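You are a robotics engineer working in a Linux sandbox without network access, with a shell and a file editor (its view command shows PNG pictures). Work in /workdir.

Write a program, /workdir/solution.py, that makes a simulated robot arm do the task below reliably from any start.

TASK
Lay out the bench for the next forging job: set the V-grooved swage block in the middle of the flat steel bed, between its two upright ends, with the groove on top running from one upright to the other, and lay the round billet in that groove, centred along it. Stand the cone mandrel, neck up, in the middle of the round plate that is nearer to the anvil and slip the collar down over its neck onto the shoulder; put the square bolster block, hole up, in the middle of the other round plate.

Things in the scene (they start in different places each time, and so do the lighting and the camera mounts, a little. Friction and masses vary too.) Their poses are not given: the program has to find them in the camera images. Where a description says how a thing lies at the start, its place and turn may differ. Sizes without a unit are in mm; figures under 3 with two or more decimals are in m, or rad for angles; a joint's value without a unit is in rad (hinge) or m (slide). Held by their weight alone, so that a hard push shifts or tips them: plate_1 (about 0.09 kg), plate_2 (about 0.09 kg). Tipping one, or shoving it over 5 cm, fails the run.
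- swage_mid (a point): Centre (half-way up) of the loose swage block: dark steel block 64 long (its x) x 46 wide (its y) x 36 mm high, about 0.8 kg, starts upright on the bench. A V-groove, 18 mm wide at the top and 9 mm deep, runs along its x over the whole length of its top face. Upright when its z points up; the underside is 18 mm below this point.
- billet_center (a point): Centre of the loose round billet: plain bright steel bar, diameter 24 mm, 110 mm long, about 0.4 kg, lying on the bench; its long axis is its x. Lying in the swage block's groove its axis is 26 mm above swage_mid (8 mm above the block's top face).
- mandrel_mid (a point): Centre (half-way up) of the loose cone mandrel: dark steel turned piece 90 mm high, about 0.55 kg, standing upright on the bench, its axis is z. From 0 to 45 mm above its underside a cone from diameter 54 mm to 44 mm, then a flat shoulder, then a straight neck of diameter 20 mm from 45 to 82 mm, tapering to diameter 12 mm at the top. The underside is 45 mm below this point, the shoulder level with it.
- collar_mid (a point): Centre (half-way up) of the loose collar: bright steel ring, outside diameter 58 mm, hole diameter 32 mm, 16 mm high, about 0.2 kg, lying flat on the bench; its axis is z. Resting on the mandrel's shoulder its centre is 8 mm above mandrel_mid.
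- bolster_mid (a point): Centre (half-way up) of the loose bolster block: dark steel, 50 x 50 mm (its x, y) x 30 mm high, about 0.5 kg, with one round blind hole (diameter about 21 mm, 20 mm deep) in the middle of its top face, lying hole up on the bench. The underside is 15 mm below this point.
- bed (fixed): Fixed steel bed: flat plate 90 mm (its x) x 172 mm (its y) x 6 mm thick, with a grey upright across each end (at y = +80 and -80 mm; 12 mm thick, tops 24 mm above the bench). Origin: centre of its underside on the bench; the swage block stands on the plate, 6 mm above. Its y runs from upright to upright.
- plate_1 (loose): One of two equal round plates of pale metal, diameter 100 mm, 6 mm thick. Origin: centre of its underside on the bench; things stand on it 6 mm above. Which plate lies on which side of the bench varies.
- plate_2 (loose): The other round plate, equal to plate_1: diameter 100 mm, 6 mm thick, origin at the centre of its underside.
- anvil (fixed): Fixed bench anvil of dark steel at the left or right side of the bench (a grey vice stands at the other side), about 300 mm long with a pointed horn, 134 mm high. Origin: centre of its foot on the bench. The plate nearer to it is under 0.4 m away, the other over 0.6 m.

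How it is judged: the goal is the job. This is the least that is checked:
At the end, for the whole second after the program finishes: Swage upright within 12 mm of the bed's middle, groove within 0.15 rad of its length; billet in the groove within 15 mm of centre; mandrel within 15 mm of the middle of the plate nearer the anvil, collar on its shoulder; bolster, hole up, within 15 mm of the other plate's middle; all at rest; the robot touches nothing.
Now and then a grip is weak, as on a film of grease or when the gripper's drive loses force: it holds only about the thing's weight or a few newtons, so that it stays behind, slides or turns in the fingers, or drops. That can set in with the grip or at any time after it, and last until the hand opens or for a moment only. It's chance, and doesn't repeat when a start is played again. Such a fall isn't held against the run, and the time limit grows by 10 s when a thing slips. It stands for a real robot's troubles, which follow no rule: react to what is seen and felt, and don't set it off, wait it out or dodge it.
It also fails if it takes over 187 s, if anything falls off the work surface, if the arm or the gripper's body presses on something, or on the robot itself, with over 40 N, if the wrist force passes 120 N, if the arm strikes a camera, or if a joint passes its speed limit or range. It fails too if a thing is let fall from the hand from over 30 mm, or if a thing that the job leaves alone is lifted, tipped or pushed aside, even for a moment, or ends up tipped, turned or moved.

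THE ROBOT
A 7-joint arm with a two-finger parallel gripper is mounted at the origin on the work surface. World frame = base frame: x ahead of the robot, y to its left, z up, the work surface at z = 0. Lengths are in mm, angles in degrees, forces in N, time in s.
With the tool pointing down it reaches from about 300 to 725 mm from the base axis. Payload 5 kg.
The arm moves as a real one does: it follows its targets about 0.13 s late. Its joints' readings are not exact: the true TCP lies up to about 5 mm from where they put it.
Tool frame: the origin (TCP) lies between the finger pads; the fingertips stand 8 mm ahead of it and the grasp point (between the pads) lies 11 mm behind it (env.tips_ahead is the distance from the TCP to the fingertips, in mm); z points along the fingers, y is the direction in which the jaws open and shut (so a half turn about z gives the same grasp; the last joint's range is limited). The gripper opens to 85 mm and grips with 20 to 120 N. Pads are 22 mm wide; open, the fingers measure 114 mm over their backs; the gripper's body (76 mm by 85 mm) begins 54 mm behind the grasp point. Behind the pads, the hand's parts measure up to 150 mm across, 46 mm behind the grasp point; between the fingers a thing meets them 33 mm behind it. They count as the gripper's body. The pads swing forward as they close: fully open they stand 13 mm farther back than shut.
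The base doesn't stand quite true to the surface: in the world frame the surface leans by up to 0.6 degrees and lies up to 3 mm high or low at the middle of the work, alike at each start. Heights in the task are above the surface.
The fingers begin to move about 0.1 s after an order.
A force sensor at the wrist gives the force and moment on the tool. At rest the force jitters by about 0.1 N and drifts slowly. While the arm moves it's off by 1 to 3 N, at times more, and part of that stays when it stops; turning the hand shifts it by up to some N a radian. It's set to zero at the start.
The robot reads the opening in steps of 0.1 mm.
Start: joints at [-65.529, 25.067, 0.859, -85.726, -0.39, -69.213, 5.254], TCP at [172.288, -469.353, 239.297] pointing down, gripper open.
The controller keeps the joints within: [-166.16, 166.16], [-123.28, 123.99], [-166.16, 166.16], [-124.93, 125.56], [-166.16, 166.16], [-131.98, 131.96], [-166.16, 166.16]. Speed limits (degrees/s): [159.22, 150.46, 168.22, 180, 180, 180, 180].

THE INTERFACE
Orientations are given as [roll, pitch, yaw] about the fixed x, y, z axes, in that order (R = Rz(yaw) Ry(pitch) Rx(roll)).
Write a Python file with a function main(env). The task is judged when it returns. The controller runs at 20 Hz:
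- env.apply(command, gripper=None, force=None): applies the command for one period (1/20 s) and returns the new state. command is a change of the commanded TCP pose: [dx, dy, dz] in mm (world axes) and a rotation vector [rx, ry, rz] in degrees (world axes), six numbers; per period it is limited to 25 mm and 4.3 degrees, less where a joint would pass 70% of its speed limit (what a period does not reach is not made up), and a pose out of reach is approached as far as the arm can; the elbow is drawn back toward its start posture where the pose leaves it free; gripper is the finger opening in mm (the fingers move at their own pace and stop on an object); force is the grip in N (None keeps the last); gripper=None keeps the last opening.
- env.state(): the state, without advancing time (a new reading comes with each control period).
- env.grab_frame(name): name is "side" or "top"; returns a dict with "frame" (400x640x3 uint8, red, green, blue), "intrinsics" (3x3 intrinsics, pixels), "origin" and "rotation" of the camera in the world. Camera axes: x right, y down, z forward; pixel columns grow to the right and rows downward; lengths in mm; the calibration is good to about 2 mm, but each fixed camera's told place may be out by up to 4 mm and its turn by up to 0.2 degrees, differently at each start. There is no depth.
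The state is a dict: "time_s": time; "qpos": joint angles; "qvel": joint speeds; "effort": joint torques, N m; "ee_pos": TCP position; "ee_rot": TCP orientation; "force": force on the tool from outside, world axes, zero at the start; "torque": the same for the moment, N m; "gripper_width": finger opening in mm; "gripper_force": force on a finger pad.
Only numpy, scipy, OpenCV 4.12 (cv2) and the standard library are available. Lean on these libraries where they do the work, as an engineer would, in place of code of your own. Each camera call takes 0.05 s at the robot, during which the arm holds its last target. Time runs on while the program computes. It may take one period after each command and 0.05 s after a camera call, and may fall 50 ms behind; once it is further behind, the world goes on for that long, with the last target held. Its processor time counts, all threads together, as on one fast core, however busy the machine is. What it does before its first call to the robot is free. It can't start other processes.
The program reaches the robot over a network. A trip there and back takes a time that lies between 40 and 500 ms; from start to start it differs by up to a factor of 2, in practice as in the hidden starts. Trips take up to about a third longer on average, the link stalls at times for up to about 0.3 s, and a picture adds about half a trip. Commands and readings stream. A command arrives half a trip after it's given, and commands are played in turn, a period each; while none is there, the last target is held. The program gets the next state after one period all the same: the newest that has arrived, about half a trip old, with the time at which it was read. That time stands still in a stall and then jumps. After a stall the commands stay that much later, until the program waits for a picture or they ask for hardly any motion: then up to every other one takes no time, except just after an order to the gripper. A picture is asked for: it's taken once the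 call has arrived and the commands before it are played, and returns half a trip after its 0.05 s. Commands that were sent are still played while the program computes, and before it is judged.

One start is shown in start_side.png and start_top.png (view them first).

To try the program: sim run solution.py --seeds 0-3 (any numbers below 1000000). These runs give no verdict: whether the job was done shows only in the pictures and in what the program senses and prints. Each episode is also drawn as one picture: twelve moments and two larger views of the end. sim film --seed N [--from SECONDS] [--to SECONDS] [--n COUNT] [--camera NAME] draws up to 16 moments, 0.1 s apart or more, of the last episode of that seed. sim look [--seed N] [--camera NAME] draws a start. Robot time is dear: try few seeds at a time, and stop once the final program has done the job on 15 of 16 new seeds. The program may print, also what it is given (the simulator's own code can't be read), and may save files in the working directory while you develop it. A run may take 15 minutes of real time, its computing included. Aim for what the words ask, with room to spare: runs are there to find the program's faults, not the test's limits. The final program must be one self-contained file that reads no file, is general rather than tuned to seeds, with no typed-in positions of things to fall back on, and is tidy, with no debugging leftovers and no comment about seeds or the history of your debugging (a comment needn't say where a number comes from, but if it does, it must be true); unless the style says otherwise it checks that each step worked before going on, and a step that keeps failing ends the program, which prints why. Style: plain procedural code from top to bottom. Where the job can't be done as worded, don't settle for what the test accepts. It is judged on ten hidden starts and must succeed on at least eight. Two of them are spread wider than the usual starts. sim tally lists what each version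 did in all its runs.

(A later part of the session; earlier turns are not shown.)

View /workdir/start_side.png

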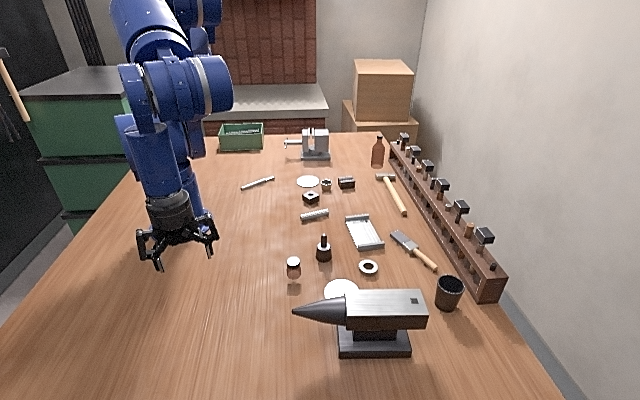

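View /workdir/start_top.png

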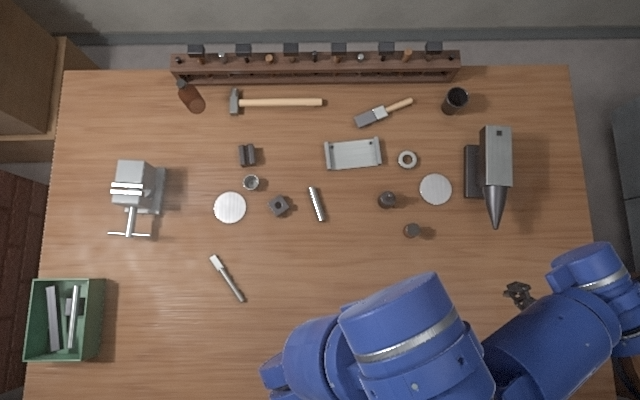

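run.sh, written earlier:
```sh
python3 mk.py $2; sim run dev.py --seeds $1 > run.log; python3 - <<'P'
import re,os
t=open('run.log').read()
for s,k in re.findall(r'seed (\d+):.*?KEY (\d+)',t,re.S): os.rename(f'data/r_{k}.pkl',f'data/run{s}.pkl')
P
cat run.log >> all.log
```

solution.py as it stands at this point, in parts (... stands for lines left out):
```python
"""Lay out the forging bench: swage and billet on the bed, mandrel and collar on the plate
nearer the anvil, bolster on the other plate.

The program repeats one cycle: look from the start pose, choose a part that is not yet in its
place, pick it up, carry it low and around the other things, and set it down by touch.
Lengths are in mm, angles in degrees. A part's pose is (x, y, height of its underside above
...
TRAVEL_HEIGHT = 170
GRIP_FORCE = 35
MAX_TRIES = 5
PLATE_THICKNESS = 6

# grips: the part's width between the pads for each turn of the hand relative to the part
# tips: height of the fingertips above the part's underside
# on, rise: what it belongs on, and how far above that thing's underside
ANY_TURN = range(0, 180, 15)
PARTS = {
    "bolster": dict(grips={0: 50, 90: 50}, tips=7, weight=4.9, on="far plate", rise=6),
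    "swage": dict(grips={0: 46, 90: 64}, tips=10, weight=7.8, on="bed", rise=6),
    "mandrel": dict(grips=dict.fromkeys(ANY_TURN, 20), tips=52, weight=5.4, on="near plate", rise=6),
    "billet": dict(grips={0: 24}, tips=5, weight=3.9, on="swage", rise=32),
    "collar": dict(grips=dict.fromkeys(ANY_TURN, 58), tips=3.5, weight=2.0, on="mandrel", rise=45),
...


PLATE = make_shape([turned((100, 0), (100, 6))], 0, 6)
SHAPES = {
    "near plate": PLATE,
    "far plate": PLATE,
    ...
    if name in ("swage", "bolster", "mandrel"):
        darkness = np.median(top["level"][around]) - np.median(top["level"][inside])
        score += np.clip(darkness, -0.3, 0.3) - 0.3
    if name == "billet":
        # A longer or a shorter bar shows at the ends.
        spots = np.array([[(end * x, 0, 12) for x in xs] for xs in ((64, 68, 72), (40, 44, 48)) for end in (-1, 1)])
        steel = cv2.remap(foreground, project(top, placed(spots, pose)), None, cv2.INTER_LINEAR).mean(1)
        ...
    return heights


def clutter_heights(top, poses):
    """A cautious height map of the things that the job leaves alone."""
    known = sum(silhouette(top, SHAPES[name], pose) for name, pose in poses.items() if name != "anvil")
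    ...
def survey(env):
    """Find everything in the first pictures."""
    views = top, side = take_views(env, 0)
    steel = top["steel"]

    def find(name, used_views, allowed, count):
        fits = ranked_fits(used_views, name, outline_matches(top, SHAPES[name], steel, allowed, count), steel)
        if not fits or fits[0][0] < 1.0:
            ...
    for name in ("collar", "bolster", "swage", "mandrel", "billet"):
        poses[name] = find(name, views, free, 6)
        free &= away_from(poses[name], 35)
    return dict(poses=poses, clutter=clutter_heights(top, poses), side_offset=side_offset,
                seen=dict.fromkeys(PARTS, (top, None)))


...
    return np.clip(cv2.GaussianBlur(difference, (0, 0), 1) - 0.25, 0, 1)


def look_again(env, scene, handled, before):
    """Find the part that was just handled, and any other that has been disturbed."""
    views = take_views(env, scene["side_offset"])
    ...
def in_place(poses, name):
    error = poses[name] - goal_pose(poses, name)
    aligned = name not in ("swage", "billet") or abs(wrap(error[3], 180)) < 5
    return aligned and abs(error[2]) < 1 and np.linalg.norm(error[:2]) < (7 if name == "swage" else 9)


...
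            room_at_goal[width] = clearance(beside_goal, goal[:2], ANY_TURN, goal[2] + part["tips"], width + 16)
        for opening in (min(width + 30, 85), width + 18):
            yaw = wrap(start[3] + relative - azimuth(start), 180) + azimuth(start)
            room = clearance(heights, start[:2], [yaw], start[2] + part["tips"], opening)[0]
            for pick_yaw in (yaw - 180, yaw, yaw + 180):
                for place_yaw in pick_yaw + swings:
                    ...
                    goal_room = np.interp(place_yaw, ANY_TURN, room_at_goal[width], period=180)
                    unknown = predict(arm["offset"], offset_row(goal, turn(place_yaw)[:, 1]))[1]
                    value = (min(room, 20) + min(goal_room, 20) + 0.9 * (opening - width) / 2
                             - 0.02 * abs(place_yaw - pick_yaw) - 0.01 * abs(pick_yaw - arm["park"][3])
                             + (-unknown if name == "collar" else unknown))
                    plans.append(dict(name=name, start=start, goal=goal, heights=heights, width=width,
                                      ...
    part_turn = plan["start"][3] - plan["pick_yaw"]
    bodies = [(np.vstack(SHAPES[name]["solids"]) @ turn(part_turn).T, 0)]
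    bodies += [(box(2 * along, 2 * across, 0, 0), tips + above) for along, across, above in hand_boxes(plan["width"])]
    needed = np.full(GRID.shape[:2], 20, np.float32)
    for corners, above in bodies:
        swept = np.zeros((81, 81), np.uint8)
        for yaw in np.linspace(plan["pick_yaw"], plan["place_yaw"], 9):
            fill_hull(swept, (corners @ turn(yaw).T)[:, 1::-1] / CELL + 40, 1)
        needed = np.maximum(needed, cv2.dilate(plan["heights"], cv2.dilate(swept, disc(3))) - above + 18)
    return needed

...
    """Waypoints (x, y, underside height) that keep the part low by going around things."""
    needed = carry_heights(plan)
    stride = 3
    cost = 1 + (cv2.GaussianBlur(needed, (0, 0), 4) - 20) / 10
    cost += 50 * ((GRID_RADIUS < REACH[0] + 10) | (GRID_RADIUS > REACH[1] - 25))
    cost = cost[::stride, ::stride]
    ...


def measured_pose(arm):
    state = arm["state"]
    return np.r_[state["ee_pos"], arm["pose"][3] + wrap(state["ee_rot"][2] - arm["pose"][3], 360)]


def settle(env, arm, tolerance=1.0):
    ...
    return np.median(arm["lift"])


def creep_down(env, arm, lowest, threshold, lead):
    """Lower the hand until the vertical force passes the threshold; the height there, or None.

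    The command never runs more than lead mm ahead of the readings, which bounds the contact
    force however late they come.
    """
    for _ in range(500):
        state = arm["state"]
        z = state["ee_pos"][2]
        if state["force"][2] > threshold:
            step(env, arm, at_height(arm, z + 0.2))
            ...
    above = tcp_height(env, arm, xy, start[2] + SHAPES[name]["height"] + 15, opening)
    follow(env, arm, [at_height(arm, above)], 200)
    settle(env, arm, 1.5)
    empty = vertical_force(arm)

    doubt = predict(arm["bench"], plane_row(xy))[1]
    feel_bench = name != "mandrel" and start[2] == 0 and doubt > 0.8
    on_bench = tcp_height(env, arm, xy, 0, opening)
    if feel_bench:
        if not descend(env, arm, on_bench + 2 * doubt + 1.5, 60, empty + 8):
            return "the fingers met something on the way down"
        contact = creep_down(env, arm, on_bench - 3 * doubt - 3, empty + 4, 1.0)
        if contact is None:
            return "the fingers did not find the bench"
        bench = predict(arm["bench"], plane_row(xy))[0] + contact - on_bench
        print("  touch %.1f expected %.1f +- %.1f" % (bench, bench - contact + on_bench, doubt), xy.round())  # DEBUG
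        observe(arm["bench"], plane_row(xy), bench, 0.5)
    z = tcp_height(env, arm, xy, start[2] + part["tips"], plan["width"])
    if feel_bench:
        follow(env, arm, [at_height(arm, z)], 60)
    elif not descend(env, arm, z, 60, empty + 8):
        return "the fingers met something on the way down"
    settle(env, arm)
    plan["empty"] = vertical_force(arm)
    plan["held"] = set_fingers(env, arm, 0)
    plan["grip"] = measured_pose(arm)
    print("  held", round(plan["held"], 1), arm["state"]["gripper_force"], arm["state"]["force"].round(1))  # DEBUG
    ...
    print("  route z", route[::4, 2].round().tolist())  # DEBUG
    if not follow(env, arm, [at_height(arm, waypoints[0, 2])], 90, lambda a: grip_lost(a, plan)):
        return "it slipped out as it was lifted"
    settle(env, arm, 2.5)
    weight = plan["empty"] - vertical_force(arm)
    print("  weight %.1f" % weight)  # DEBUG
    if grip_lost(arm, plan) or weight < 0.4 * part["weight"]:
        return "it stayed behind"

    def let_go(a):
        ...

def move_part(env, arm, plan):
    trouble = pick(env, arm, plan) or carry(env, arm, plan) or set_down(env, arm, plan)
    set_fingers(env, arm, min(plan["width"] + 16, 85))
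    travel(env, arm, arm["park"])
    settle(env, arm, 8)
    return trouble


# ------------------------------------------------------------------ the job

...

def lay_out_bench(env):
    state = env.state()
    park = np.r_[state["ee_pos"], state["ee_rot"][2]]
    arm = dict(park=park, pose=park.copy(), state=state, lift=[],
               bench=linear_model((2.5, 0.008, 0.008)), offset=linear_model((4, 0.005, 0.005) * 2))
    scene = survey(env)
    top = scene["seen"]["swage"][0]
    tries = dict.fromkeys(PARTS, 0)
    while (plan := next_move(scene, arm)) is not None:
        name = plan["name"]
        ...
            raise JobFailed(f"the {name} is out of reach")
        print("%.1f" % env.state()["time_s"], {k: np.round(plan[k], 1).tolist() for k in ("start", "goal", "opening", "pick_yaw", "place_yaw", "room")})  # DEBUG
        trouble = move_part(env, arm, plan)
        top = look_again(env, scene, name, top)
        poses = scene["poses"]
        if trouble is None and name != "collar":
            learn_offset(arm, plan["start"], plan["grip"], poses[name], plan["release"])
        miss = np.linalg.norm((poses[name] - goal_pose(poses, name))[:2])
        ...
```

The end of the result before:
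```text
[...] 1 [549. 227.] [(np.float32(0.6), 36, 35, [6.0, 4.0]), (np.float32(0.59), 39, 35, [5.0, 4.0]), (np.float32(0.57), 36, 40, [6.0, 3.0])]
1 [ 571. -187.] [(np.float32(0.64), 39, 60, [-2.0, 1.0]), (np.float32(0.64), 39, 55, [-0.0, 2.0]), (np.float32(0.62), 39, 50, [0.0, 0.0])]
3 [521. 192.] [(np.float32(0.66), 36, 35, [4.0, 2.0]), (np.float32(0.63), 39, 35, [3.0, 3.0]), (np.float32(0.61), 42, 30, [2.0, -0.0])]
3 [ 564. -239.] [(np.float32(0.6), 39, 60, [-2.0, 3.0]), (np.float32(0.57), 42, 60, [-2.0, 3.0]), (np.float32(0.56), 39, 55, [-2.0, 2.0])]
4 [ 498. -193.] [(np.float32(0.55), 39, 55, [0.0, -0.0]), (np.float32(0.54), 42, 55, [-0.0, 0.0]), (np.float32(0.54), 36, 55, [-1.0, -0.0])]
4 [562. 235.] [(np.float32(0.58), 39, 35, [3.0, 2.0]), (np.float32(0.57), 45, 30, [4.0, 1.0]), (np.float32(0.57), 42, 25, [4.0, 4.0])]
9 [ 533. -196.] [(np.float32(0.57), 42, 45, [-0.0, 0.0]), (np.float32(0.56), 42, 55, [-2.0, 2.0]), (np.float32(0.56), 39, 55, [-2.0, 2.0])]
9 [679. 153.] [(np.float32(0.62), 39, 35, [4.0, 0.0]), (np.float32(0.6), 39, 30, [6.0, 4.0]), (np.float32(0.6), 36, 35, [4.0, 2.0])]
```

```bash
cd /workdir; cat > ed.py <<'E'
import re
s=open('solution.py').read()
def rep(a,b):
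    global s
    assert s.count(a)==1,(s.count(a),a)
    s=s.replace(a,b)
def fn(name,new):
    global s
    m=re.search(r'^def %s\(.*?(?=^\n\n(def |# ---)|\Z)'%name,s,re.S|re.M); assert m,name
    s=s[:m.start()]+(new.strip('\n')+'\n' if new else '')+s[m.end()+(0 if new else 2):]
def save(): open('solution.py','w').write(s)
E
cat > e1.py <<'E'
from ed import *
import ed
rep('''PLATE_THICKNESS = 6
''','''PLATE_THICKNESS = 6
SENSOR_TO_TCP = 185
LOOK_POSE = np.array([50.0, -520.0, 240.0, -70.0])
''')
rep("look from the start pose","look with the arm out of the way")
rep("tips=7, weight=4.9","tips=12, weight=4.9");rep("tips=10, weight=7.8","tips=15, weight=7.8");rep("tips=52","tips=60")
rep('''SHAPES = {''','''LOW_VESSEL, TALL_VESSEL = (make_shape([turned((40, 0), (40, height))], 0, height) for height in (35, 58))
SHAPES = {''')
rep('''    if name == "billet":
        # A longer''','''    if name == "billet" and pose[2] == 0:
        # A longer''')
fn('clutter_heights','''
def without_arm(top):
    """The steel map, cleared of the arm and whatever else reaches the picture's lower edge."""
    _, labels = cv2.connectedComponents(np.uint8(top["steel"] > 0.55))
    arm = np.isin(labels, labels[-1]) & (labels > 0)
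    return top["steel"] * (cv2.dilate(np.uint8(arm), disc(3)) == 0)


def clutter_heights(views, poses):
    """A cautious height map of the things that the job leaves alone."""
    top = views[0]
    known = sum(silhouette(top, SHAPES[name], pose) for name, pose in poses.items())
    unknown = cv2.dilate(np.uint8(known > 0), disc(3)) == 0
    brighter = top["level"] - cv2.medianBlur(np.uint8(top["level"] * 40), 41) / 40 > 0.2
    wooden_handles = cv2.morphologyEx(np.uint8(brighter & unknown), cv2.MORPH_OPEN, disc(2))
    heights = 25 * on_plane(top, np.float32(wooden_handles), 15).round()
    steel = cv2.morphologyEx(np.uint8((without_arm(top) > 0.55) & unknown), cv2.MORPH_OPEN, disc(1))
    count, labels = cv2.connectedComponents(steel)
    half_width = cv2.distanceTransform(steel, cv2.DIST_L2, 5)
    for patch in (labels == label for label in range(1, count)):
        cells = on_plane(top, np.float32(patch), 45) > 0.3
        if patch.sum() < 25 or not cells.any():
            continue
        if patch.sum() > 700:
            planes, height = (90,), 140
        elif patch.sum() > 8 * half_width[patch].max() ** 2:
            planes, height = (12,), 25
        else:
            guess = np.r_[GRID[cells].mean(0), 0, 0]
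            low, tall = (edge_score(views, shape, fit(views, shape, guess)) for shape in (LOW_VESSEL, TALL_VESSEL))
            planes, height = ((25,), 42) if low > tall + 0.08 else ((30, 55), 65)
            print("vessel", guess[:2].round(), "%.2f %.2f" % (low, tall), height)  # DEBUG
        for z in planes:
            heights = np.maximum(heights, height * (on_plane(top, np.float32(patch), z) > 0.3))
    return np.float32(heights)
''')
rep('''    steel = top["steel"]

    def find''','''    steel = without_arm(top)

    def find''')
rep('''clutter=clutter_heights(top, poses), side_offset=side_offset,
                seen=dict.fromkeys(PARTS, (top, None)))''','''clutter=clutter_heights(views, poses), side_offset=side_offset, top=top)''')
fn('look_again','''
def passes_through(poses, name, pose):
    """Whether a part at this pose would take up room that a part other than its support does."""
    own = footprint(name, pose) > 0
    others = [footprint(n, poses[n]) for n in PARTS if n != name and poses[n][2] <= pose[2]]
    return pose[2] <= PLATE_THICKNESS and any((heights[own] > 0).mean() > 0.25 for heights in others)


def find_again(views, poses, name, changed, seated):
    """Look for a part at its goal, at its old place and wherever the picture has changed.

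    seated: it was felt to touch down at its goal. Returns its pose, or None.
    """
    top, shape, goal = views[0], SHAPES[name], goal_pose(poses, name)
    old_place = cv2.dilate(silhouette(top, shape, poses[name]), disc(2))
    foreground = without_arm(top) * np.maximum(changed, old_place)
    guesses = outline_matches(top, shape, foreground, GRID_RADIUS > REACH[0] - 80, 3)
    for guess in guesses:
        guess[2] = ground_under(poses, guess[:2])
    fits = [(score + 0.3 * (seated and pose[2] == goal[2]), pose)
            for score, pose in ranked_fits(views, name, guesses + [poses[name], goal], foreground)
            if not passes_through(poses, name, pose)]
    print(name, [(round(float(s), 2), p.round(1).tolist()) for s, p in fits[:3]])  # DEBUG
    score, pose = max(fits, key=lambda f: f[0], default=(0, None))
    return pose if score > 0.95 else None


def look_again(env, scene, handled, trouble):
    """Find the part that was just handled and, after a mishap, any other that has been disturbed."""
    views = take_views(env, scene["side_offset"])
    top, poses = views[0], scene["poses"]
    changed = changes(top, scene["top"])
    scene["top"] = top
    for name in ("near plate", "far plate"):
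        poses[name] = search(views[:1], PLATE, poses[name], 6 if trouble else 2, 0.5, [0])
    pose = find_again(views, poses, handled, changed, trouble is None)
    if pose is None:
        raise JobFailed(f"the {handled} is no longer to be seen, or has fallen over")
    poses[handled] = pose
    if trouble is None:
        return
    covered = cv2.dilate(silhouette(top, SHAPES[handled], pose), disc(3))
    for name, part in PARTS.items():
        uncovered = silhouette(top, SHAPES[name], poses[name]) > covered
        laden = any(PARTS[n]["on"] == name and poses[n][2] > PLATE_THICKNESS for n in PARTS)
        if not laden and uncovered.any() and changed[uncovered].mean() > 0.1:
            pose = find_again(views, poses, name, changed, False)
            poses[name] = poses[name] if pose is None else pose


def wait_until_still(env, arm):
    """Wait for whatever was dropped to stop rolling."""
    before = make_view(env.grab_frame("top"))
    for _ in range(12):
        wait(env, arm, 0.4)
        top = make_view(env.grab_frame("top"))
        moving = on_plane(top, changes(top, before) * without_arm(top), 15) > 0.4
        print("  moving", moving.sum())  # DEBUG
        if moving.sum() < 5:
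            return
        before = top
''')
rep('''(7 if name == "swage" else 9)''','''PARTS[name]["slack"]''')
rep('''on="far plate", rise=6''','''on="far plate", rise=6, slack=9''')
rep('''on="bed", rise=6''','''on="bed", rise=6, slack=7''')
rep('''on="near plate", rise=6''','''on="near plate", rise=6, slack=8''')
rep('''rise=32''','''rise=32, slack=10''');rep('''rise=45''','''rise=45, slack=12''')
rep('''underside
ANY''','''underside
# slack: how far from the middle of that thing it may be seen
ANY''')
rep('''start[2] + part["tips"], opening)[0]''','''start[2] + part["tips"] * (name == "mandrel"), opening)[0]''')
rep('''arm["park"][3]''','''LOOK_POSE[3]''')
rep('''    needed = np.full(GRID.shape[:2], 20, np.float32)
''','''    # A part that slides out must get clear of the fingers before it lands, or they would drag it.
    headroom = max(SHAPES[name]["height"] - tips + 5, 18)
    needed = np.full(GRID.shape[:2], headroom, np.float32)
''')
rep('''- above + 18)''','''- above + (18 if above else headroom))''')
rep('''(0, 0), 4) - 20) / 10''','''(0, 0), 4) - needed.min()) / 10''')
fn('descend','''
def descend(env, arm, z, speed, stop):
    """Lower the hand to z; if stop(arm) holds on the way, halt where the hand was and return False."""
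    if follow(env, arm, [at_height(arm, z)], speed, stop):
        for _ in range(20):
            if step(env, arm, arm["pose"])["ee_pos"][2] < z + 0.7 or stop(arm):
                break
        if not stop(arm):
            return True
    step(env, arm, at_height(arm, min(arm["state"]["ee_pos"][2], arm["pose"][2] + 24)))
    return False
''')
rep('''    empty = vertical_force(arm)

''','''    empty = vertical_force(arm)

    def blocked(a):
        return a["state"]["force"][2] > empty + 8

''')
rep('''start[2] == 0 and doubt > 0.8''','''start[2] == 0 and doubt > 0.7''')
rep('''on_bench + 2 * doubt + 1.5, 60, empty + 8)''','''on_bench + 2.3 * doubt + 2, 60, blocked)''')
rep('''z, 60, empty + 8)''','''z, 60, blocked)''')
rep('''bench, 0.5)''','''bench, 0.8)
        lean = bench - predict(arm["bench"], plane_row(xy))[0]''')
rep('''    z = tcp_height(env, arm, xy, start[2] + part["tips"], plan["width"])
    if feel_bench:
        follow(env, arm, [at_height(arm, z)], 60)
    elif not descend''','''        follow(env, arm, [at_height(arm, tcp_height(env, arm, xy, lean + part["tips"], plan["width"]))], 60)
    elif not descend''')
rep('''descend(env, arm, z, 60, blocked)''','''descend(env, arm, tcp_height(env, arm, xy, start[2] + part["tips"], plan["width"]), 60, blocked)''')
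rep('''    plan["empty"] = vertical_force(arm)
''','')
ed.s=ed.s.replace("lean = bench -","unevenness = bench -").replace("lean + part","unevenness + part")
rep('''    settle(env, arm, 2.5)
    weight = plan["empty"] - vertical_force(arm)
    print("  weight %.1f" % weight)  # DEBUG
    if grip_lost(arm, plan) or weight < 0.4 * part["weight"]:
        return "it stayed behind"

    def let_go(a):
        return grip_lost(a, plan) or (weight > 3.5 and plan["empty"] - max(vertical_force(a), -99) < 0.25 * weight)

    if not follow(env, arm, waypoints, 170, let_go):
''','''    settle(env, arm, 2.5)
    if grip_lost(arm, plan):
        return "it slipped out as it was lifted"
    if not follow(env, arm, waypoints, 170, lambda a: grip_lost(a, plan)):
''')
fn('set_down','''
def towards_contact(arm, before):
    """The horizontal direction from the hand's axis to where it has just met something."""
    force = arm["state"]["force"] - before["force"]
    moment = 1000 * (arm["state"]["torque"] - before["torque"]) - np.cross((0, 0, -SENSOR_TO_TCP), force)
    print("  contact point", (np.array([-moment[1], moment[0]]) / force[2]).round(1), force.round(1))  # DEBUG
    return np.array([-moment[1], moment[0]]) / max(np.hypot(moment[0], moment[1]), 1e-6)


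def set_down(env, arm, plan):
    name, goal, hover = plan["name"], plan["goal"], arm["pose"][2]
    seated = tcp_height(env, arm, goal, goal[2] + PARTS[name]["tips"], plan["width"])
    doubt = predict(arm["bench"], plane_row(goal) - plane_row(plan["start"]))[1]
    for _ in range(4):
        before = arm["state"]
        resting = vertical_force(arm) + PARTS[name]["weight"] + 5

        def stop(a):
            return a["state"]["force"][2] > resting or grip_lost(a, plan)

        if descend(env, arm, seated + 1.5 * doubt + 3, 25, stop):
            contact = creep_down(env, arm, seated - 3 * doubt - 6, stop, 1.4)
        else:
            contact = arm["pose"][2]
        print("  contact", contact and round(contact - seated, 1), "doubt %.1f" % doubt, arm["state"]["force"].round(1))  # DEBUG
        if grip_lost(arm, plan):
            return "it slipped out as it was lowered"
        if contact is None:
            return "it did not touch down"
        if name != "collar" or contact < seated + 15:
            wait(env, arm, 0.2)
            plan["release"] = measured_pose(arm)
            return None if abs(contact - seated) < 3 * doubt + 4 else "it touched down too high"
        # The collar has met the tip of the neck: lift it and bring its hole nearer.
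        aside = np.r_[8 * towards_contact(arm, before), 0, 0]
        follow(env, arm, [at_height(arm, hover), at_height(arm, hover) + aside], 50)
        settle(env, arm)
    raise JobFailed("the collar does not go over the neck")
''')
rep('''def creep_down(env, arm, lowest, threshold, lead):
    """Lower the hand until the vertical force passes the threshold; the height there, or None.''','''def creep_down(env, arm, lowest, stop, lead):
    """Lower the hand until stop(arm) holds; the height there, or None.''')
rep('''        state = arm["state"]
        z = state["ee_pos"][2]
        if state["force"][2] > threshold:''','''        z = arm["state"]["ee_pos"][2]
        if stop(arm):''')
rep("empty + 4, 1.0)","blocked, 1.2)"); rep("> empty + 8","> empty + 6")
rep('''    set_fingers(env, arm, min(plan["width"] + 16, 85))
    travel(env, arm, arm["park"])
    settle(env, arm, 8)
''','''    set_fingers(env, arm, min(plan["width"] + 16, 85))
    travel(env, arm, LOOK_POSE)
    settle(env, arm, 8)
    if trouble:
        wait_until_still(env, arm)
''')
rep('''    park = np.r_[state["ee_pos"], state["ee_rot"][2]]
    arm = dict(park=park, pose=park.copy(), state=state, lift=[],''','''    arm = dict(pose=np.r_[state["ee_pos"], state["ee_rot"][2]], state=state, lift=[],''')
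rep('''offset=linear_model((4, 0.005, 0.005) * 2))
    scene = survey(env)
    top = scene["seen"]["swage"][0]
''','''offset=linear_model((4, 0.007, 0.007) * 2))
    travel(env, arm, LOOK_POSE)
    settle(env, arm, 8)
    scene = survey(env)
''')
rep("top = look_again(env, scene, name, top)","look_again(env, scene, name, trouble)")
rep('''trouble is None and name != "collar"''','''trouble is None and PARTS[name]["on"] not in PARTS''')
ed.save()
E
python3 e1.py && OMP_NUM_THREADS=1 python3 t4.py | awk '/vessel/{printf "%s ", $0; next}{print}' | cut -c1-330
```

```bash
cd /workdir; bash run.sh 1-4; grep -v -e vessel -e "route z" run.log
```

```text
0 anv 2.13/1.27 col 1.57/0.35 bol 1.80/0.51 swa 1.68/0.67 man 1.70/0.72 bil 1.67/0.57 vessel [ 802. -414.] 0.34 0.37 65 vessel [ 549. -228.] 0.47 0.56 65 vessel [535. 194.] 0.45 0.40 65 t 6.6 1.1 -11(30,z26) -11(21,z48) 50(30,z36) -11(30,z38) -10(27,z88)
1 anv 1.73/0.67 col 1.79/0.65 bol 1.78/0.61 swa 1.54/0.46 man 1.64/0.51 bil 1.94/1.10 vessel [ 805. -433.] 0.35 0.37 65 vessel [837. 453.] 0.17 0.28 65 vessel [ 571. -186.] 0.51 0.64 65 vessel [549. 226.] 0.58 0.44 42 t 5.0 1.0 -11(30,z28) -11(30,z28) 50(30,z37) -11(30,z38) -10(27,z39)
2 anv 1.99/0.98 col 1.76/0.48 bol 1.88/0.49 swa 1.85/0.76 man 1.72/0.59 bil 1.67/0.79 vessel [ 809. -456.] 0.36 0.41 65 vessel [536. 179.] 0.61 0.41 42 vessel [ 524. -152.] 0.55 0.64 65 t 5.0 1.4 -11(30,z43) -11(30,z30) 50(30,z38) -11(30,z37) -12(27,z56)
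3 anv 2.14/1.19 col 1.94/0.68 bol 1.95/0.59 swa 1.87/0.87 man 1.69/0.63 bil 1.92/1.02 vessel [ 814. -424.] 0.33 0.40 65 vessel [ 564. -238.] 0.30 0.59 65 vessel [520. 191.] 0.61 0.47 42 t 5.1 1.0 -11(30,z25) -11(30,z28) 46(30,z36) -11(30,z37) -10(27,z51)
4 anv 2.03/1.02 col 1.94/0.72 bol 1.86/0.69 swa 1.74/0.75 man 1.75/0.67 bil 1.88/0.92 vessel [ 815. -427.] 0.36 0.38 65 vessel [561. 235.] 0.58 0.43 42 vessel [ 497. -193.] 0.44 0.55 65 t 5.9 1.1 -11(30,z25) -11(30,z29) 50(30,z38) -11(30,z42) -10(27,z65)
5 anv 2.21/1.17 col 1.86/0.66 bol 1.90/0.47 swa 1.73/0.70 man 1.62/0.41 bil 1.58/0.81 vessel [ 812. -404.] 0.38 0.42 65 vessel [535. 212.] 0.68 0.52 42 vessel [ 532. -188.] 0.53 0.62 65 t 5.2 1.2 -11(30,z24) -11(30,z28) 49(30,z36) -11(30,z37) -10(27,z33)
6 anv 1.95/0.88 col 1.47/0.30 bol 1.82/0.61 swa 1.64/0.71 man 1.43/0.39 bil 1.88/1.12 vessel [833. 464.] 0.18 0.26 65 vessel [ 818. -443.] 0.39 0.36 65 vessel [ 523. -183.] 0.50 0.62 65 vessel [500. 223.] 0.53 0.40 42 t 4.9 1.1 -11(30,z25) -11(30,z28) 50(30,z36) -11(30,z42) -10(27,z37)
7 anv 2.12/1.20 col 1.88/0.65 bol 1.88/0.60 swa 1.80/0.85 man 1.69/0.69 bil 1.66/0.77 vessel [ 812. -453.] 0.29 0.35 65 vessel [567. 212.] 0.50 0.40 42 vessel [ 560. -187.] 0.45 0.53 65 t 5.0 1.0 -11(30,z24) -11(30,z28) 9(30,z37) -11(30,z46) -11(27,z35)
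8 anv 2.15/1.24 col 2.00/0.83 bol 1.87/0.49 swa 1.76/0.84 man 1.65/0.66 bil 1.66/0.64 vessel [ 805. -427.] 0.34 0.29 65 vessel [ 587. -169.] 0.43 0.49 65 vessel [533. 250.] 0.43 0.36 65 t 4.9 1.1 -11(30,z27) -11(30,z28) 50(30,z36) -11(30,z53) -11(27,z54)
9 anv 2.10/0.98 col 1.91/0.83 bol 1.85/0.51 swa 1.70/0.75 man 1.66/0.56 bil 1.73/1.00 vessel [ 807. -403.] 0.33 0.37 65 vessel [ 799. -131.] 0.24 0.21 65 vessel [778. 247.] 0.28 0.26 65 vessel [678. 153.] 0.60 0.43 42 vessel [ 532. -195.] 0.49 0.55 65 t 4.8 1.0 -11(30,z25) -11(30,z28) 28(30,z37) -11(30,z45) -10(27,z43)
10 anv 1.90/0.98 col 1.84/0.75 bol 1.69/0.46 swa 1.77/0.95 man 1.35/0.37 bil 1.32/0.29 vessel [ 819. -395.] 0.33 0.28 65 vessel [567. 236.] 0.51 0.38 42 vessel [463. 626.] 0.22 0.29 65 vessel [ 397. -265.] 0.39 0.44 65 t 4.7 1.0 -11(30,z26) -12(30,z28) 40(30,z36) -11(30,z42) -11(27,z46)
11 anv 2.02/0.86 col 1.76/0.72 bol 1.83/0.47 swa 1.73/0.69 man 1.56/0.41 bil 1.41/0.32 vessel [ 815. -432.] 0.40 0.35 65 vessel [832. 469.] 0.17 0.21 65 vessel [763. 338.] 0.27 0.29 65 vessel [517. 197.] 0.57 0.41 42 vessel [ 495. -193.] 0.48 0.65 65 t 5.0 1.0 -11(30,z27) -11(30,z28) 50(30,z38) -11(30,z49) -10(27,z49)
12 anv 2.16/1.04 col 1.83/0.61 bol 1.57/0.19 swa 1.78/0.83 man 1.65/0.57 bil 2.11/1.44 vessel [ 803. -462.] 0.35 0.42 65 vessel [572. 267.] 0.51 0.47 65 vessel [ 567. -229.] 0.50 0.64 65 t 4.8 1.1 -11(30,z30) -11(30,z29) 12(30,z36) -11(30,z38) -10(27,z37)
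13 anv 1.92/0.85 col 1.96/0.76 bol 1.60/0.46 swa 1.62/0.61 man 1.55/0.48 bil 1.83/0.93 vessel [ 821. -398.] 0.38 0.35 65 vessel [ 553. -182.] 0.45 0.54 65 vessel [534. 214.] 0.61 0.47 42 t 4.8 1.1 -11(30,z25) -11(30,z28) 4(30,z36) -11(30,z49) -11(27,z45)
14 anv 2.20/1.05 col 1.97/0.74 bol 1.66/0.44 swa 1.74/0.61 man 1.71/0.53 bil 2.01/1.24 vessel [ 798. -442.] 0.36 0.43 65 vessel [ 580. -156.] 0.44 0.53 65 vessel [438. 248.] 0.67 0.53 42 t 5.0 1.0 -11(30,z24) -11(30,z28) 23(30,z37) -11(30,z54) -11(27,z67)
15 anv 1.96/0.89 col 1.82/0.71 bol 1.78/0.44 swa 1.55/0.57 man 1.49/0.49 bil 1.38/0.60 vessel [ 796. -454.] 0.29 0.39 65 vessel [ 536. -213.] 0.47 0.57 65 vessel [511. 187.] 0.55 0.44 42 t 5.1 1.1 -11(30,z26) -12(30,z27) 50(30,z36) -11(30,z42) -10(27,z61)
16 anv 2.19/1.08 col 1.65/0.50 bol 1.74/0.47 swa 1.73/0.66 man 1.71/0.62 bil 1.43/0.57 vessel [ 794. -447.] 0.34 0.32 65 vessel [531. 205.] 0.63 0.42 42 vessel [ 427. -187.] 0.50 0.63 65 vessel [ 435. -599.] 0.19 0.18 65 t 5.4 1.0 -11(30,z28) -11(30,z29) 48(30,z37) -11(30,z42) -11(27,z48)
17 anv 1.95/1.07 col 1.80/0.70 bol 1.68/0.42 swa 1.69/0.52 man 1.54/0.45 bil 1.39/0.40 vessel [ 785. -413.] 0.40 0.38 65 vessel [637. 314.] 0.57 0.41 42 vessel [ 521. -205.] 0.47 0.54 65 t 5.0 1.1 -11(30,z24) -11(30,z27) 50(30,z36) -25(30,z98) -11(27,z73)
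18 anv 1.56/0.40 col 1.72/0.41 bol 1.89/0.39 swa 1.87/0.82 man 1.76/0.59 bil 1.88/1.12 vessel [836. 447.] 0.13 0.23 65 vessel [ 800. -465.] 0.36 0.39 65 vessel [563. 229.] 0.60 0.46 42 vessel [ 547. -208.] 0.50 0.57 65 t 4.9 1.2 -11(30,z43) -11(30,z28) 50(30,z38) -11(30,z41) -11(27,z37)
19 anv 2.14/1.03 col 1.66/0.45 bol 1.89/0.66 swa 1.64/0.63 man 1.53/0.38 bil 1.48/0.62 vessel [799. 244.] 0.29 0.24 65 vessel [ 795. -413.] 0.41 0.40 65 vessel [572. 195.] 0.63 0.43 42 vessel [ 514. -211.] 0.56 0.57 65 t 4.9 1.1 -11(30,z25) -11(30,z27) 50(30,z36) -11(30,z38) -11(27,z56)
20 anv 2.18/1.15 col 1.92/0.74 bol 1.80/0.45 swa 1.74/0.67 man 1.54/0.56 bil 1.73/0.72 vessel [ 819. -397.] 0.35 0.37 65 vessel [538. 229.] 0.65 0.44 42 vessel [ 536. -220.] 0.43 0.55 65 t 4.9 1.1 -11(30,z28) -11(30,z31) 23(30,z36) -11(30,z42) -10(27,z44)
21 anv 2.03/1.23 col 1.82/0.66 bol 1.72/0.46 swa 1.70/0.58 man 1.57/0.45 bil 1.63/0.84 vessel [ 819. -397.] 0.37 0.38 65 vessel [553.  72.] 0.65 0.45 42 vessel [ 523. -183.] 0.52 0.59 65 t 5.1 1.0 -11(30,z24) -11(30,z34) 50(30,z36) -11(30,z47) -11(27,z34)
22 anv 2.06/1.05 col 1.61/0.50 bol 1.80/0.48 swa 1.68/0.65 man 1.68/0.60 bil 1.60/0.73 vessel [837. 479.] 0.13 0.20 65 vessel [ 804. -460.] 0.32 0.41 65 vessel [501. 229.] 0.55 0.37 42 vessel [ 497. -246.] 0.50 0.60 65 t 4.8 1.1 -11(30,z24) -11(30,z29) 50(30,z37) -11(30,z48) -11(27,z49)
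23 anv 1.92/0.92 col 1.89/0.68 bol 1.94/0.56 swa 1.74/0.59 man 1.70/0.60 bil 1.90/0.85 vessel [ 789. -472.] 0.37 0.41 65 vessel [584. 220.] 0.62 0.43 42 vessel [ 546. -192.] 0.50 0.58 65 t 5.3 1.2 -11(30,z26) -13(30,z29) 50(30,z37) -11(30,z46) -10(27,z42)
```

```text
seed 1: ran (133.39 s, 5.08 s of it while the program computed)
  peaks (forces smoothed over 0.04 s; joint_speed as a share of its limit): {'wrist_N': 45.06, 'joint_speed': 0.36}
  printed:
    4.9 {'start': [690.5, -187.0, 0.0, 0.0], 'goal': [437.5, -286.0, 6.0, 0.0], 'opening': 50, 'pick_yaw': -75.0, 'place_yaw': -75.0, 'room': 50.0}
      held 18.6 35.493828942999244 [-0.4  0.6  3.5]
      moving 41
      moving 22
      moving 34
      moving 20
      moving 34
      moving 30
      moving 13
      moving 35
      moving 43
      moving 38
      moving 12
      moving 17
    mandrel [(1.67, [681.0, -189.0, 0.0, 0.0]), (1.67, [681.0, -189.0, 0.0, 0.0]), (-0.07, [445.0, -298.5, 6.0, 0.0])]
    mandrel: it slipped out as it was lifted; seen 262.1 mm from its place
    25.2 {'start': [681.0, -189.0, 0.0, 0.0], 'goal': [437.5, -286.0, 6.0, 0.0], 'opening': 50, 'pick_yaw': -75.0, 'place_yaw': -75.0, 'room': 45.3}
      held 18.6 36.219346425205 [ 0.1 -0.1  0. ]
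      contact -0.5 doubt 2.1 [0.8 0.5 8.1]
    mandrel [(2.08, [437.0, -287.0, 6.0, 0.0]), (2.08, [437.0, -287.0, 6.0, 0.0]), (0.73, [827.5, -451.5, 0.0, 0.0])]
      offset obs 1.1 exp 0.0 +- 4.5
      offset obs -0.1 exp 0.0 +- 1.8
    mandrel: set down; seen 1.1 mm from its place
    42.8 {'start': [454.5, 258.0, 0.0, 0.0], 'goal': [437.0, -287.0, 51.0, 0.0], 'opening': 85, 'pick_yaw': -45.0, 'place_yaw': -75.0, 'room': -10.9}
      touch 0.6 expected 0.0 +- 3.3 [455. 258.]
      held 55.9 34.72865117364563 [-0.   1.7 10. ]
      contact 6.6 doubt 3.5 [-1.4  1.4  8.5]
    collar [(1.73, [437.5, -283.5, 51.0, 0.0]), (0.12, [451.5, 265.0, 0.0, 0.0])]
    collar: set down; seen 3.5 mm from its place
    69.5 {'start': [691.0, 197.5, 0.0, 45.0], 'goal': [686.5, 15.0, 6.0, 98.0], 'opening': 76, 'pick_yaw': 45.0, 'place_yaw': 98.0, 'room': -11.6}
      touch 3.0 expected 0.5 +- 2.0 [692. 198.]
      held 45.2 38.279883563518524 [0.1 9.8 1.9]
      contact 2.7 doubt 1.2 [-8.3 11.1  7.8]
    swage [(2.18, [685.5, 20.5, 6.0, 98.0]), (2.18, [685.5, 20.5, 6.0, 98.0]), (1.56, [658.5, 12.5, 6.0, 110.0])]
      offset obs -1.7 exp -0.8 +- 2.7
      offset obs -6.8 exp -1.3 +- 2.1
    swage: set down; seen 5.6 mm from its place
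    91.9 {'start': [540.0, -68.5, 0.0, 81.0], 'goal': [449.0, 393.5, 6.0, 0.0], 'opening': 80, 'pick_yaw': -99.0, 'place_yaw': -99.0, 'room': -12.0}
      touch 4.0 expected 1.3 +- 1.9 [543. -74.]
      held 49.4 35.069319382309914 [-4.8  2.8 30.7]
      contact 0.5 doubt 1.4 [-5.3 -1.5 10.9]
    bolster [(2.03, [449.0, 392.5, 6.0, 80.0]), (2.03, [449.0, 392.5, 6.0, -10.0]), (1.23, [433.5, 386.5, 6.0, 80.0])]
      offset obs 5.3 exp 5.2 +- 2.9
      offset obs -3.7 exp -2.6 +- 2.8
    bolster: set down; seen 1.0 mm from its place
    112.7 {'start': [418.0, -3.5, 0.0, 108.0], 'goal': [685.5, 20.5, 38.0, 98.0], 'opening': 54, 'pick_yaw': -72.0, 'place_yaw': -82.0, 'room': -12.0}
      touch 2.0 expected 2.4 +- 0.8 [422.  -8.]
      held 22.5 34.38778817653656 [ 0.  -0.4 -3. ]
      contact 0.7 doubt 0.9 [-5.5  0.9 17.6]
    billet [(1.78, [691.5, 27.0, 38.0, 97.0]), (-0.21, [424.0, -8.5, 0.0, 99.0])]
    billet: set down; seen 8.8 mm from its place
    {'collar': [0.5, 3.5, 0.0, 0.0], 'bolster': [0.0, -1.0, 0.0, 80.0], 'swage': [-1.0, 5.5, 0.0, 0.0], 'mandrel': [-0.5, -1.0, 0.0, 0.0], 'billet': [6.0, 6.5, 0.0, -1.0]}
    The bench is laid out.
    KEY 2611459
seed 2: ran (186.54 s, 5.14 s of it while the program computed)
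  peaks (forces smoothed over 0.04 s; joint_speed as a share of its limit): {'wrist_N': 35.47, 'joint_speed': 0.33}
  printed:
    4.1 {'start': [446.0, -72.0, 0.0, 0.0], 'goal': [430.0, -222.5, 6.0, 0.0], 'opening': 50, 'pick_yaw': -75.0, 'place_yaw': -75.0, 'room': 50.0}
      held 18.7 35.53619402182125 [-1.  -0.3 -1.2]
      contact 1.5 doubt 1.2 [ 1.9 -0.1  8.4]
    mandrel [(2.14, [435.5, -220.5, 6.0, 0.0]), (2.14, [435.5, -220.5, 6.0, 0.0]), (0.77, [806.0, -452.0, 0.0, 0.0])]
      offset obs -5.8 exp 0.0 +- 4.3
      offset obs 0.8 exp 0.0 +- 1.0
    mandrel: set down; seen 5.9 mm from its place
    20.2 {'start': [640.0, 278.5, 0.0, 74.0], 'goal': [409.0, 421.0, 6.0, 0.0], 'opening': 80, 'pick_yaw': -16.0, 'place_yaw': 44.0, 'room': -11.9}
      touch 1.9 expected 0.0 +- 3.5 [636. 278.]
      held 49.3 37.512540221214294 [ 1.2  2.3 22.6]
      contact -2.7 doubt 2.2 [-4.4  3.9 12.9]
    bolster [(2.04, [409.5, 419.0, 6.0, 45.0]), (1.39, [399.0, 400.0, 6.0, 89.0]), (1.37, [406.5, 422.0, 6.0, -11.0])]
      offset obs 4.3 exp 2.5 +- 4.6
      offset obs 2.2 exp 2.1 +- 3.4
    bolster: set down; seen 2.1 mm from its place
    54.9 {'start': [548.0, -247.0, 0.0, 154.0], 'goal': [716.5, -115.0, 6.0, 86.0], 'opening': 76, 'pick_yaw': -26.0, 'place_yaw': -94.0, 'room': -11.9}
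      touch 5.8 expected 0.3 +- 3.1 [ 543. -248.]
      held 45.2 37.42804169654846 [-0.   1.9 -0.3]
      moving 813
      moving 255
      moving 801
      moving 203
      moving 203
      moving 230
      moving 212
      moving 213
      moving 220
      moving 235
      moving 221
      moving 250
    swage [(1.95, [548.5, -241.0, 0.0, 154.0]), (1.95, [548.5, -241.0, 0.0, 154.0]), (0.81, [831.0, -462.0, 0.0, -11.0])]
    swage: it slipped out as it was lifted; seen 210.0 mm from its place
    78.6 {'start': [548.5, -241.0, 0.0, 154.0], 'goal': [716.5, -115.0, 6.0, 86.0], 'opening': 76, 'pick_yaw': -26.0, 'place_yaw': -94.0, 'room': -12.0}
      touch 5.7 expected 5.4 +- 0.8 [ 543. -242.]
      held 45.4 36.3795181363821 [ 0.6  1.  -5.1]
      moving 831
      moving 244
      moving 809
      moving 203
      moving 231
      moving 217
      moving 218
      moving 207
      moving 242
      moving 214
      moving 204
      moving 247
    swage [(1.96, [546.0, -239.0, 0.0, 151.0]), (1.95, [546.5, -239.0, 0.0, 152.0]), (0.81, [830.5, -472.0, 0.0, 10.0])]
    swage: it slipped out as it was lifted; seen 210.8 mm from its place
    103.0 {'start': [546.0, -239.0, 0.0, 151.0], 'goal': [716.5, -115.0, 6.0, 86.0], 'opening': 76, 'pick_yaw': -29.0, 'place_yaw': -94.0, 'room': -11.9}
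      held 45.6 34.13278655966246 [-2.5  3.1 13.8]
      contact 1.5 doubt 1.2 [-3.5  0.9 11.2]
    swage [(2.14, [717.5, -113.0, 6.0, 89.0]), (1.37, [716.5, -105.0, 6.0, -4.0]), (0.8, [831.5, -473.5, 0.0, 11.0])]
      offset obs -4.4 exp -4.8 +- 2.1
      offset obs 6.6 exp 4.8 +- 1.9
    swage: set down; seen 2.2 mm from its place
    121.9 {'start': [377.0, 208.5, 0.0, 21.0], 'goal': [717.5, -113.0, 38.0, 89.0], 'opening': 54, 'pick_yaw': 21.0, 'place_yaw': 89.0, 'room': -12.0}
      touch 0.1 expected 2.0 +- 2.0 [372. 209.]
      held 22.5 35.658273696899414 [-0.9  3.4  1.1]
      contact -0.3 doubt 1.3 [-2.4  3.5  8.7]
    billet [(1.68, [720.5, -113.0, 38.0, 83.0]), (0.5, [102.5, 742.5, 0.0, -4.0]), (-0.28, [371.0, 216.0, 0.0, 28.0])]
    billet: set down; seen 3.0 mm from its place
    149.8 {'start': [720.5, -113.0, 38.0, 83.0], 'goal': [717.5, -113.0, 38.0, 89.0], 'opening': 54, 'pick_yaw': -97.0, 'place_yaw': -91.0, 'room': -12.0}
      held 22.6 36.23363435268402 [ 1.  -0.8  0.2]
      contact 2.4 doubt 0.0 [ 2.8 -1.7  8.9]
    billet [(1.83, [718.5, -111.5, 38.0, 89.0]), (1.83, [719.0, -111.0, 38.0, 89.0]), (0.11, [87.0, 744.0, 0.0, -4.0])]
    billet: set down; seen 1.8 mm from its place
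    165.0 {'start': [639.0, -294.0, 0.0, 0.0], 'goal': [435.5, -220.5, 51.0, 0.0], 'opening': 85, 'pick_yaw': -75.0, 'place_yaw': -75.0, 'room': -12.0}
      touch 6.9 expected 6.7 +- 0.7 [ 634. -297.]
      held 57.1 37.57319807074964 [-0.2  0.  -2.4]
      contact 0.3 doubt 0.7 [-0.2  3.5 26.4]
    collar [(1.89, [433.5, -219.5, 51.0, 0.0]), (1.04, [844.0, -478.0, 0.0, 0.0]), (0.57, [232.5, 713.5, 0.0, 0.0])]
    collar: set down; seen 2.2 mm from its place
    {'collar': [-2.0, 1.0, 0.0, 0.0], 'bolster': [0.5, -2.0, 0.0, 45.0], 'swage': [1.0, 2.0, 0.0, 3.0], 'mandrel': [5.5, 2.0, 0.0, 0.0], 'billet': [1.0, 1.5, 0.0, 0.0]}
    The bench is laid out.
    KEY 2708168
seed 3: ran (128.22 s, 3.63 s of it while the program computed)
  peaks (forces smoothed over 0.04 s; joint_speed as a share of its limit): {'wrist_N': 35.82, 'joint_speed': 0.36}
  printed:
    3.8 {'start': [566.0, -155.5, 0.0, 0.0], 'goal': [441.0, 326.0, 6.0, 0.0], 'opening': 50, 'pick_yaw': -75.0, 'place_yaw': -75.0, 'room': 46.5}
      held 18.8 35.59263238334097 [ 3.  -0.2  6.2]
      contact -4.5 doubt 4.0 [-2.9 -1.3  9.8]
    mandrel [(2.22, [440.0, 321.5, 6.0, 0.0]), (2.22, [440.0, 321.5, 6.0, 0.0]), (0.85, [837.0, -434.5, 0.0, 0.0])]
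      offset obs 2.4 exp 0.0 +- 4.6
      offset obs -3.7 exp 0.0 +- 3.5
    mandrel: set down; seen 4.6 mm from its place
    26.0 {'start': [490.5, 3.0, 0.0, 0.0], 'goal': [440.0, 321.5, 51.0, 0.0], 'opening': 85, 'pick_yaw': -45.0, 'place_yaw': -75.0, 'room': -10.9}
      touch 2.7 expected 0.0 +- 2.5 [492.   3.]
      held 57.1 33.279982237145305 [-3.3  1.  18.1]
      contact -0.5 doubt 2.6 [-1.7  0.6 13.7]
    collar [(1.75, [439.5, 321.0, 51.0, 0.0]), (0.82, [842.5, -442.5, 0.0, 0.0]), (0.2, [487.5, -4.5, 0.0, 0.0])]
    collar: set down; seen 0.7 mm from its place
    51.5 {'start': [618.0, 282.5, 0.0, 1.0], 'goal': [442.5, -327.0, 6.0, 0.0], 'opening': 80, 'pick_yaw': -89.0, 'place_yaw': -89.0, 'room': -12.0}
      touch 1.8 expected 2.4 +- 2.6 [620. 285.]
      held 49.3 37.74165888084099 [ 0.5 -0.3  2.3]
      contact 4.3 doubt 2.2 [ 0.7  4.6 27.1]
    bolster [(2.12, [443.0, -324.0, 6.0, -1.0]), (2.11, [443.0, -322.5, 6.0, 0.0]), (0.78, [838.5, -437.5, 0.0, 29.0])]
      offset obs 1.2 exp 1.6 +- 4.0
      offset obs 6.9 exp 3.8 +- 2.6
    bolster: set down; seen 3.0 mm from its place
    77.6 {'start': [392.0, 158.5, 0.0, 37.0], 'goal': [670.5, 131.5, 6.0, 256.0], 'opening': 76, 'pick_yaw': 37.0, 'place_yaw': 76.0, 'room': -12.0}
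      touch 0.8 expected 2.3 +- 1.4 [394. 160.]
      held 45.4 34.64332692325115 [-4.   0.8  6.7]
      contact 1.0 doubt 1.3 [-6.7 -0.8 10.8]
    swage [(2.11, [670.5, 134.5, 6.0, 256.0]), (1.35, [679.5, 141.5, 6.0, 168.0]), (1.34, [655.5, 121.5, 6.0, -7.0])]
      offset obs -1.2 exp -0.8 +- 2.4
      offset obs -2.5 exp 0.3 +- 2.2
    swage: set down; seen 3.0 mm from its place
    103.0 {'start': [425.5, -79.0, 0.0, 120.0], 'goal': [670.5, 134.5, 38.0, 256.0], 'opening': 54, 'pick_yaw': -60.0, 'place_yaw': -104.0, 'room': -11.9}
      touch 2.7 expected 2.2 +- 0.9 [427. -82.]
      held 22.6 35.77044904232025 [ 0.1 -0.1 15.9]
      contact 1.2 doubt 1.0 [-3.4  0.4  8.2]
    billet [(1.72, [672.0, 134.5, 38.0, 258.0]), (-0.24, [422.5, -73.0, 0.0, 116.0])]
    billet: set down; seen 1.5 mm from its place
    {'collar': [-0.5, -0.5, 0.0, 0.0], 'bolster': [0.5, 3.0, 0.0, -1.0], 'swage': [0.0, 3.0, 0.0, 0.0], 'mandrel': [-1.5, -4.5, 0.0, 0.0], 'billet': [1.5, 0.0, 0.0, 2.0]}
    The bench is laid out.
    KEY 2840768
seed 4: ran (111.26 s, 3.8 s of it while the program computed)
  peaks (forces smoothed over 0.04 s; joint_speed as a share of its limit): {'wrist_N': 38.53, 'joint_speed': 0.42}
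  printed:
    3.8 {'start': [613.0, -185.5, 0.0, 0.0], 'goal': [505.5, -319.5, 6.0, 0.0], 'opening': 50, 'pick_yaw': -75.0, 'place_yaw': -75.0, 'room': 50.0}
      held 18.8 35.228152170893736 [2.1 0.3 4.7]
      contact 1.0 doubt 1.4 [-0.6  2.3 10.4]
    mandrel [(2.29, [503.0, -320.5, 6.0, 0.0]), (2.29, [503.0, -320.5, 6.0, 0.0]), (0.76, [846.0, -439.0, 0.0, 0.0])]
      offset obs 2.6 exp 0.0 +- 4.6
      offset obs 0.2 exp 0.0 +- 1.2
    mandrel: set down; seen 2.7 mm from its place
    19.9 {'start': [334.0, -254.5, 0.0, 0.0], 'goal': [503.0, -320.5, 51.0, 0.0], 'opening': 85, 'pick_yaw': -90.0, 'place_yaw': -75.0, 'room': -11.5}
      touch 4.4 expected 0.0 +- 3.5 [ 336. -254.]
      held 57.1 34.20638739131391 [-1.5  3.1 13.9]
      contact 4.1 doubt 1.4 [1.  2.  8.4]
    collar [(1.98, [501.5, -320.0, 51.0, 0.0]), (0.18, [339.0, -255.0, 0.0, 0.0])]
    collar: set down; seen 1.6 mm from its place
    39.3 {'start': [491.5, -101.0, 0.0, -3.0], 'goal': [621.0, 24.5, 6.0, 97.0], 'opening': 76, 'pick_yaw': -3.0, 'place_yaw': -83.0, 'room': -11.9}
      touch 3.9 expected 2.8 +- 1.4 [ 494. -101.]
      held 45.4 35.3386527299881 [ 4.5 -1.8  1.6]
      contact 1.8 doubt 0.7 [-3.1  1.8 10.1]
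    swage [(2.15, [618.5, 21.0, 6.0, 96.0]), (1.5, [609.5, 29.5, 6.0, 10.0]), (0.7, [832.5, -439.5, 0.0, 135.0])]
      offset obs 5.1 exp 1.8 +- 2.4
      offset obs -5.3 exp -3.4 +- 3.2
    swage: set down; seen 4.3 mm from its place
    63.5 {'start': [432.5, 170.5, 0.0, 29.0], 'goal': [618.5, 21.0, 38.0, 96.0], 'opening': 54, 'pick_yaw': 29.0, 'place_yaw': 96.0, 'room': -11.9}
      touch 0.9 expected 2.6 +- 2.1 [437. 173.]
      held 22.6 34.5132851600647 [ 7.1 -1.7  4. ]
      contact 1.2 doubt 1.2 [4.6 5.1 7.4]
    billet [(1.57, [625.0, 24.0, 38.0, 94.0]), (-0.36, [437.5, 165.0, 0.0, 40.0])]
    billet: set down; seen 7.2 mm from its place
    88.6 {'start': [665.0, 200.5, 0.0, 12.0], 'goal': [526.5, 344.5, 6.0, 0.0], 'opening': 80, 'pick_yaw': -78.0, 'place_yaw': -78.0, 'room': -12.0}
      touch 2.5 expected 1.1 +- 1.4 [670. 203.]
      held 49.3 37.30910897254944 [-2.8  0.5  5.6]
      contact 0.5 doubt 0.8 [-5.5 -0.2 31. ]
    bolster [(2.16, [526.0, 340.5, 6.0, 8.0]), (2.16, [526.0, 339.5, 6.0, 8.0]), (1.44, [524.0, 321.0, 6.0, 6.0])]
      offset obs 7.3 exp 5.8 +- 2.2
      offset obs -3.5 exp -0.0 +- 1.4
    bolster: set down; seen 4.0 mm from its place
    {'collar': [-1.5, 0.5, 0.0, 0.0], 'bolster': [-0.5, -4.0, 0.0, 8.0], 'swage': [-2.5, -3.5, 0.0, -1.0], 'mandrel': [-2.5, -1.0, 0.0, 0.0], 'billet': [6.5, 3.0, 0.0, -2.0]}
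    The bench is laid out.
    KEY 2617843
seed 1 drawn, picture: /workdir/pics/film_32_1.png
seed 2 drawn, picture: /workdir/pics/film_32_2.png
seed 3 drawn, picture: /workdir/pics/film_32_3.png
seed 4 drawn, picture: /workdir/pics/film_32_4.png
4 run
```

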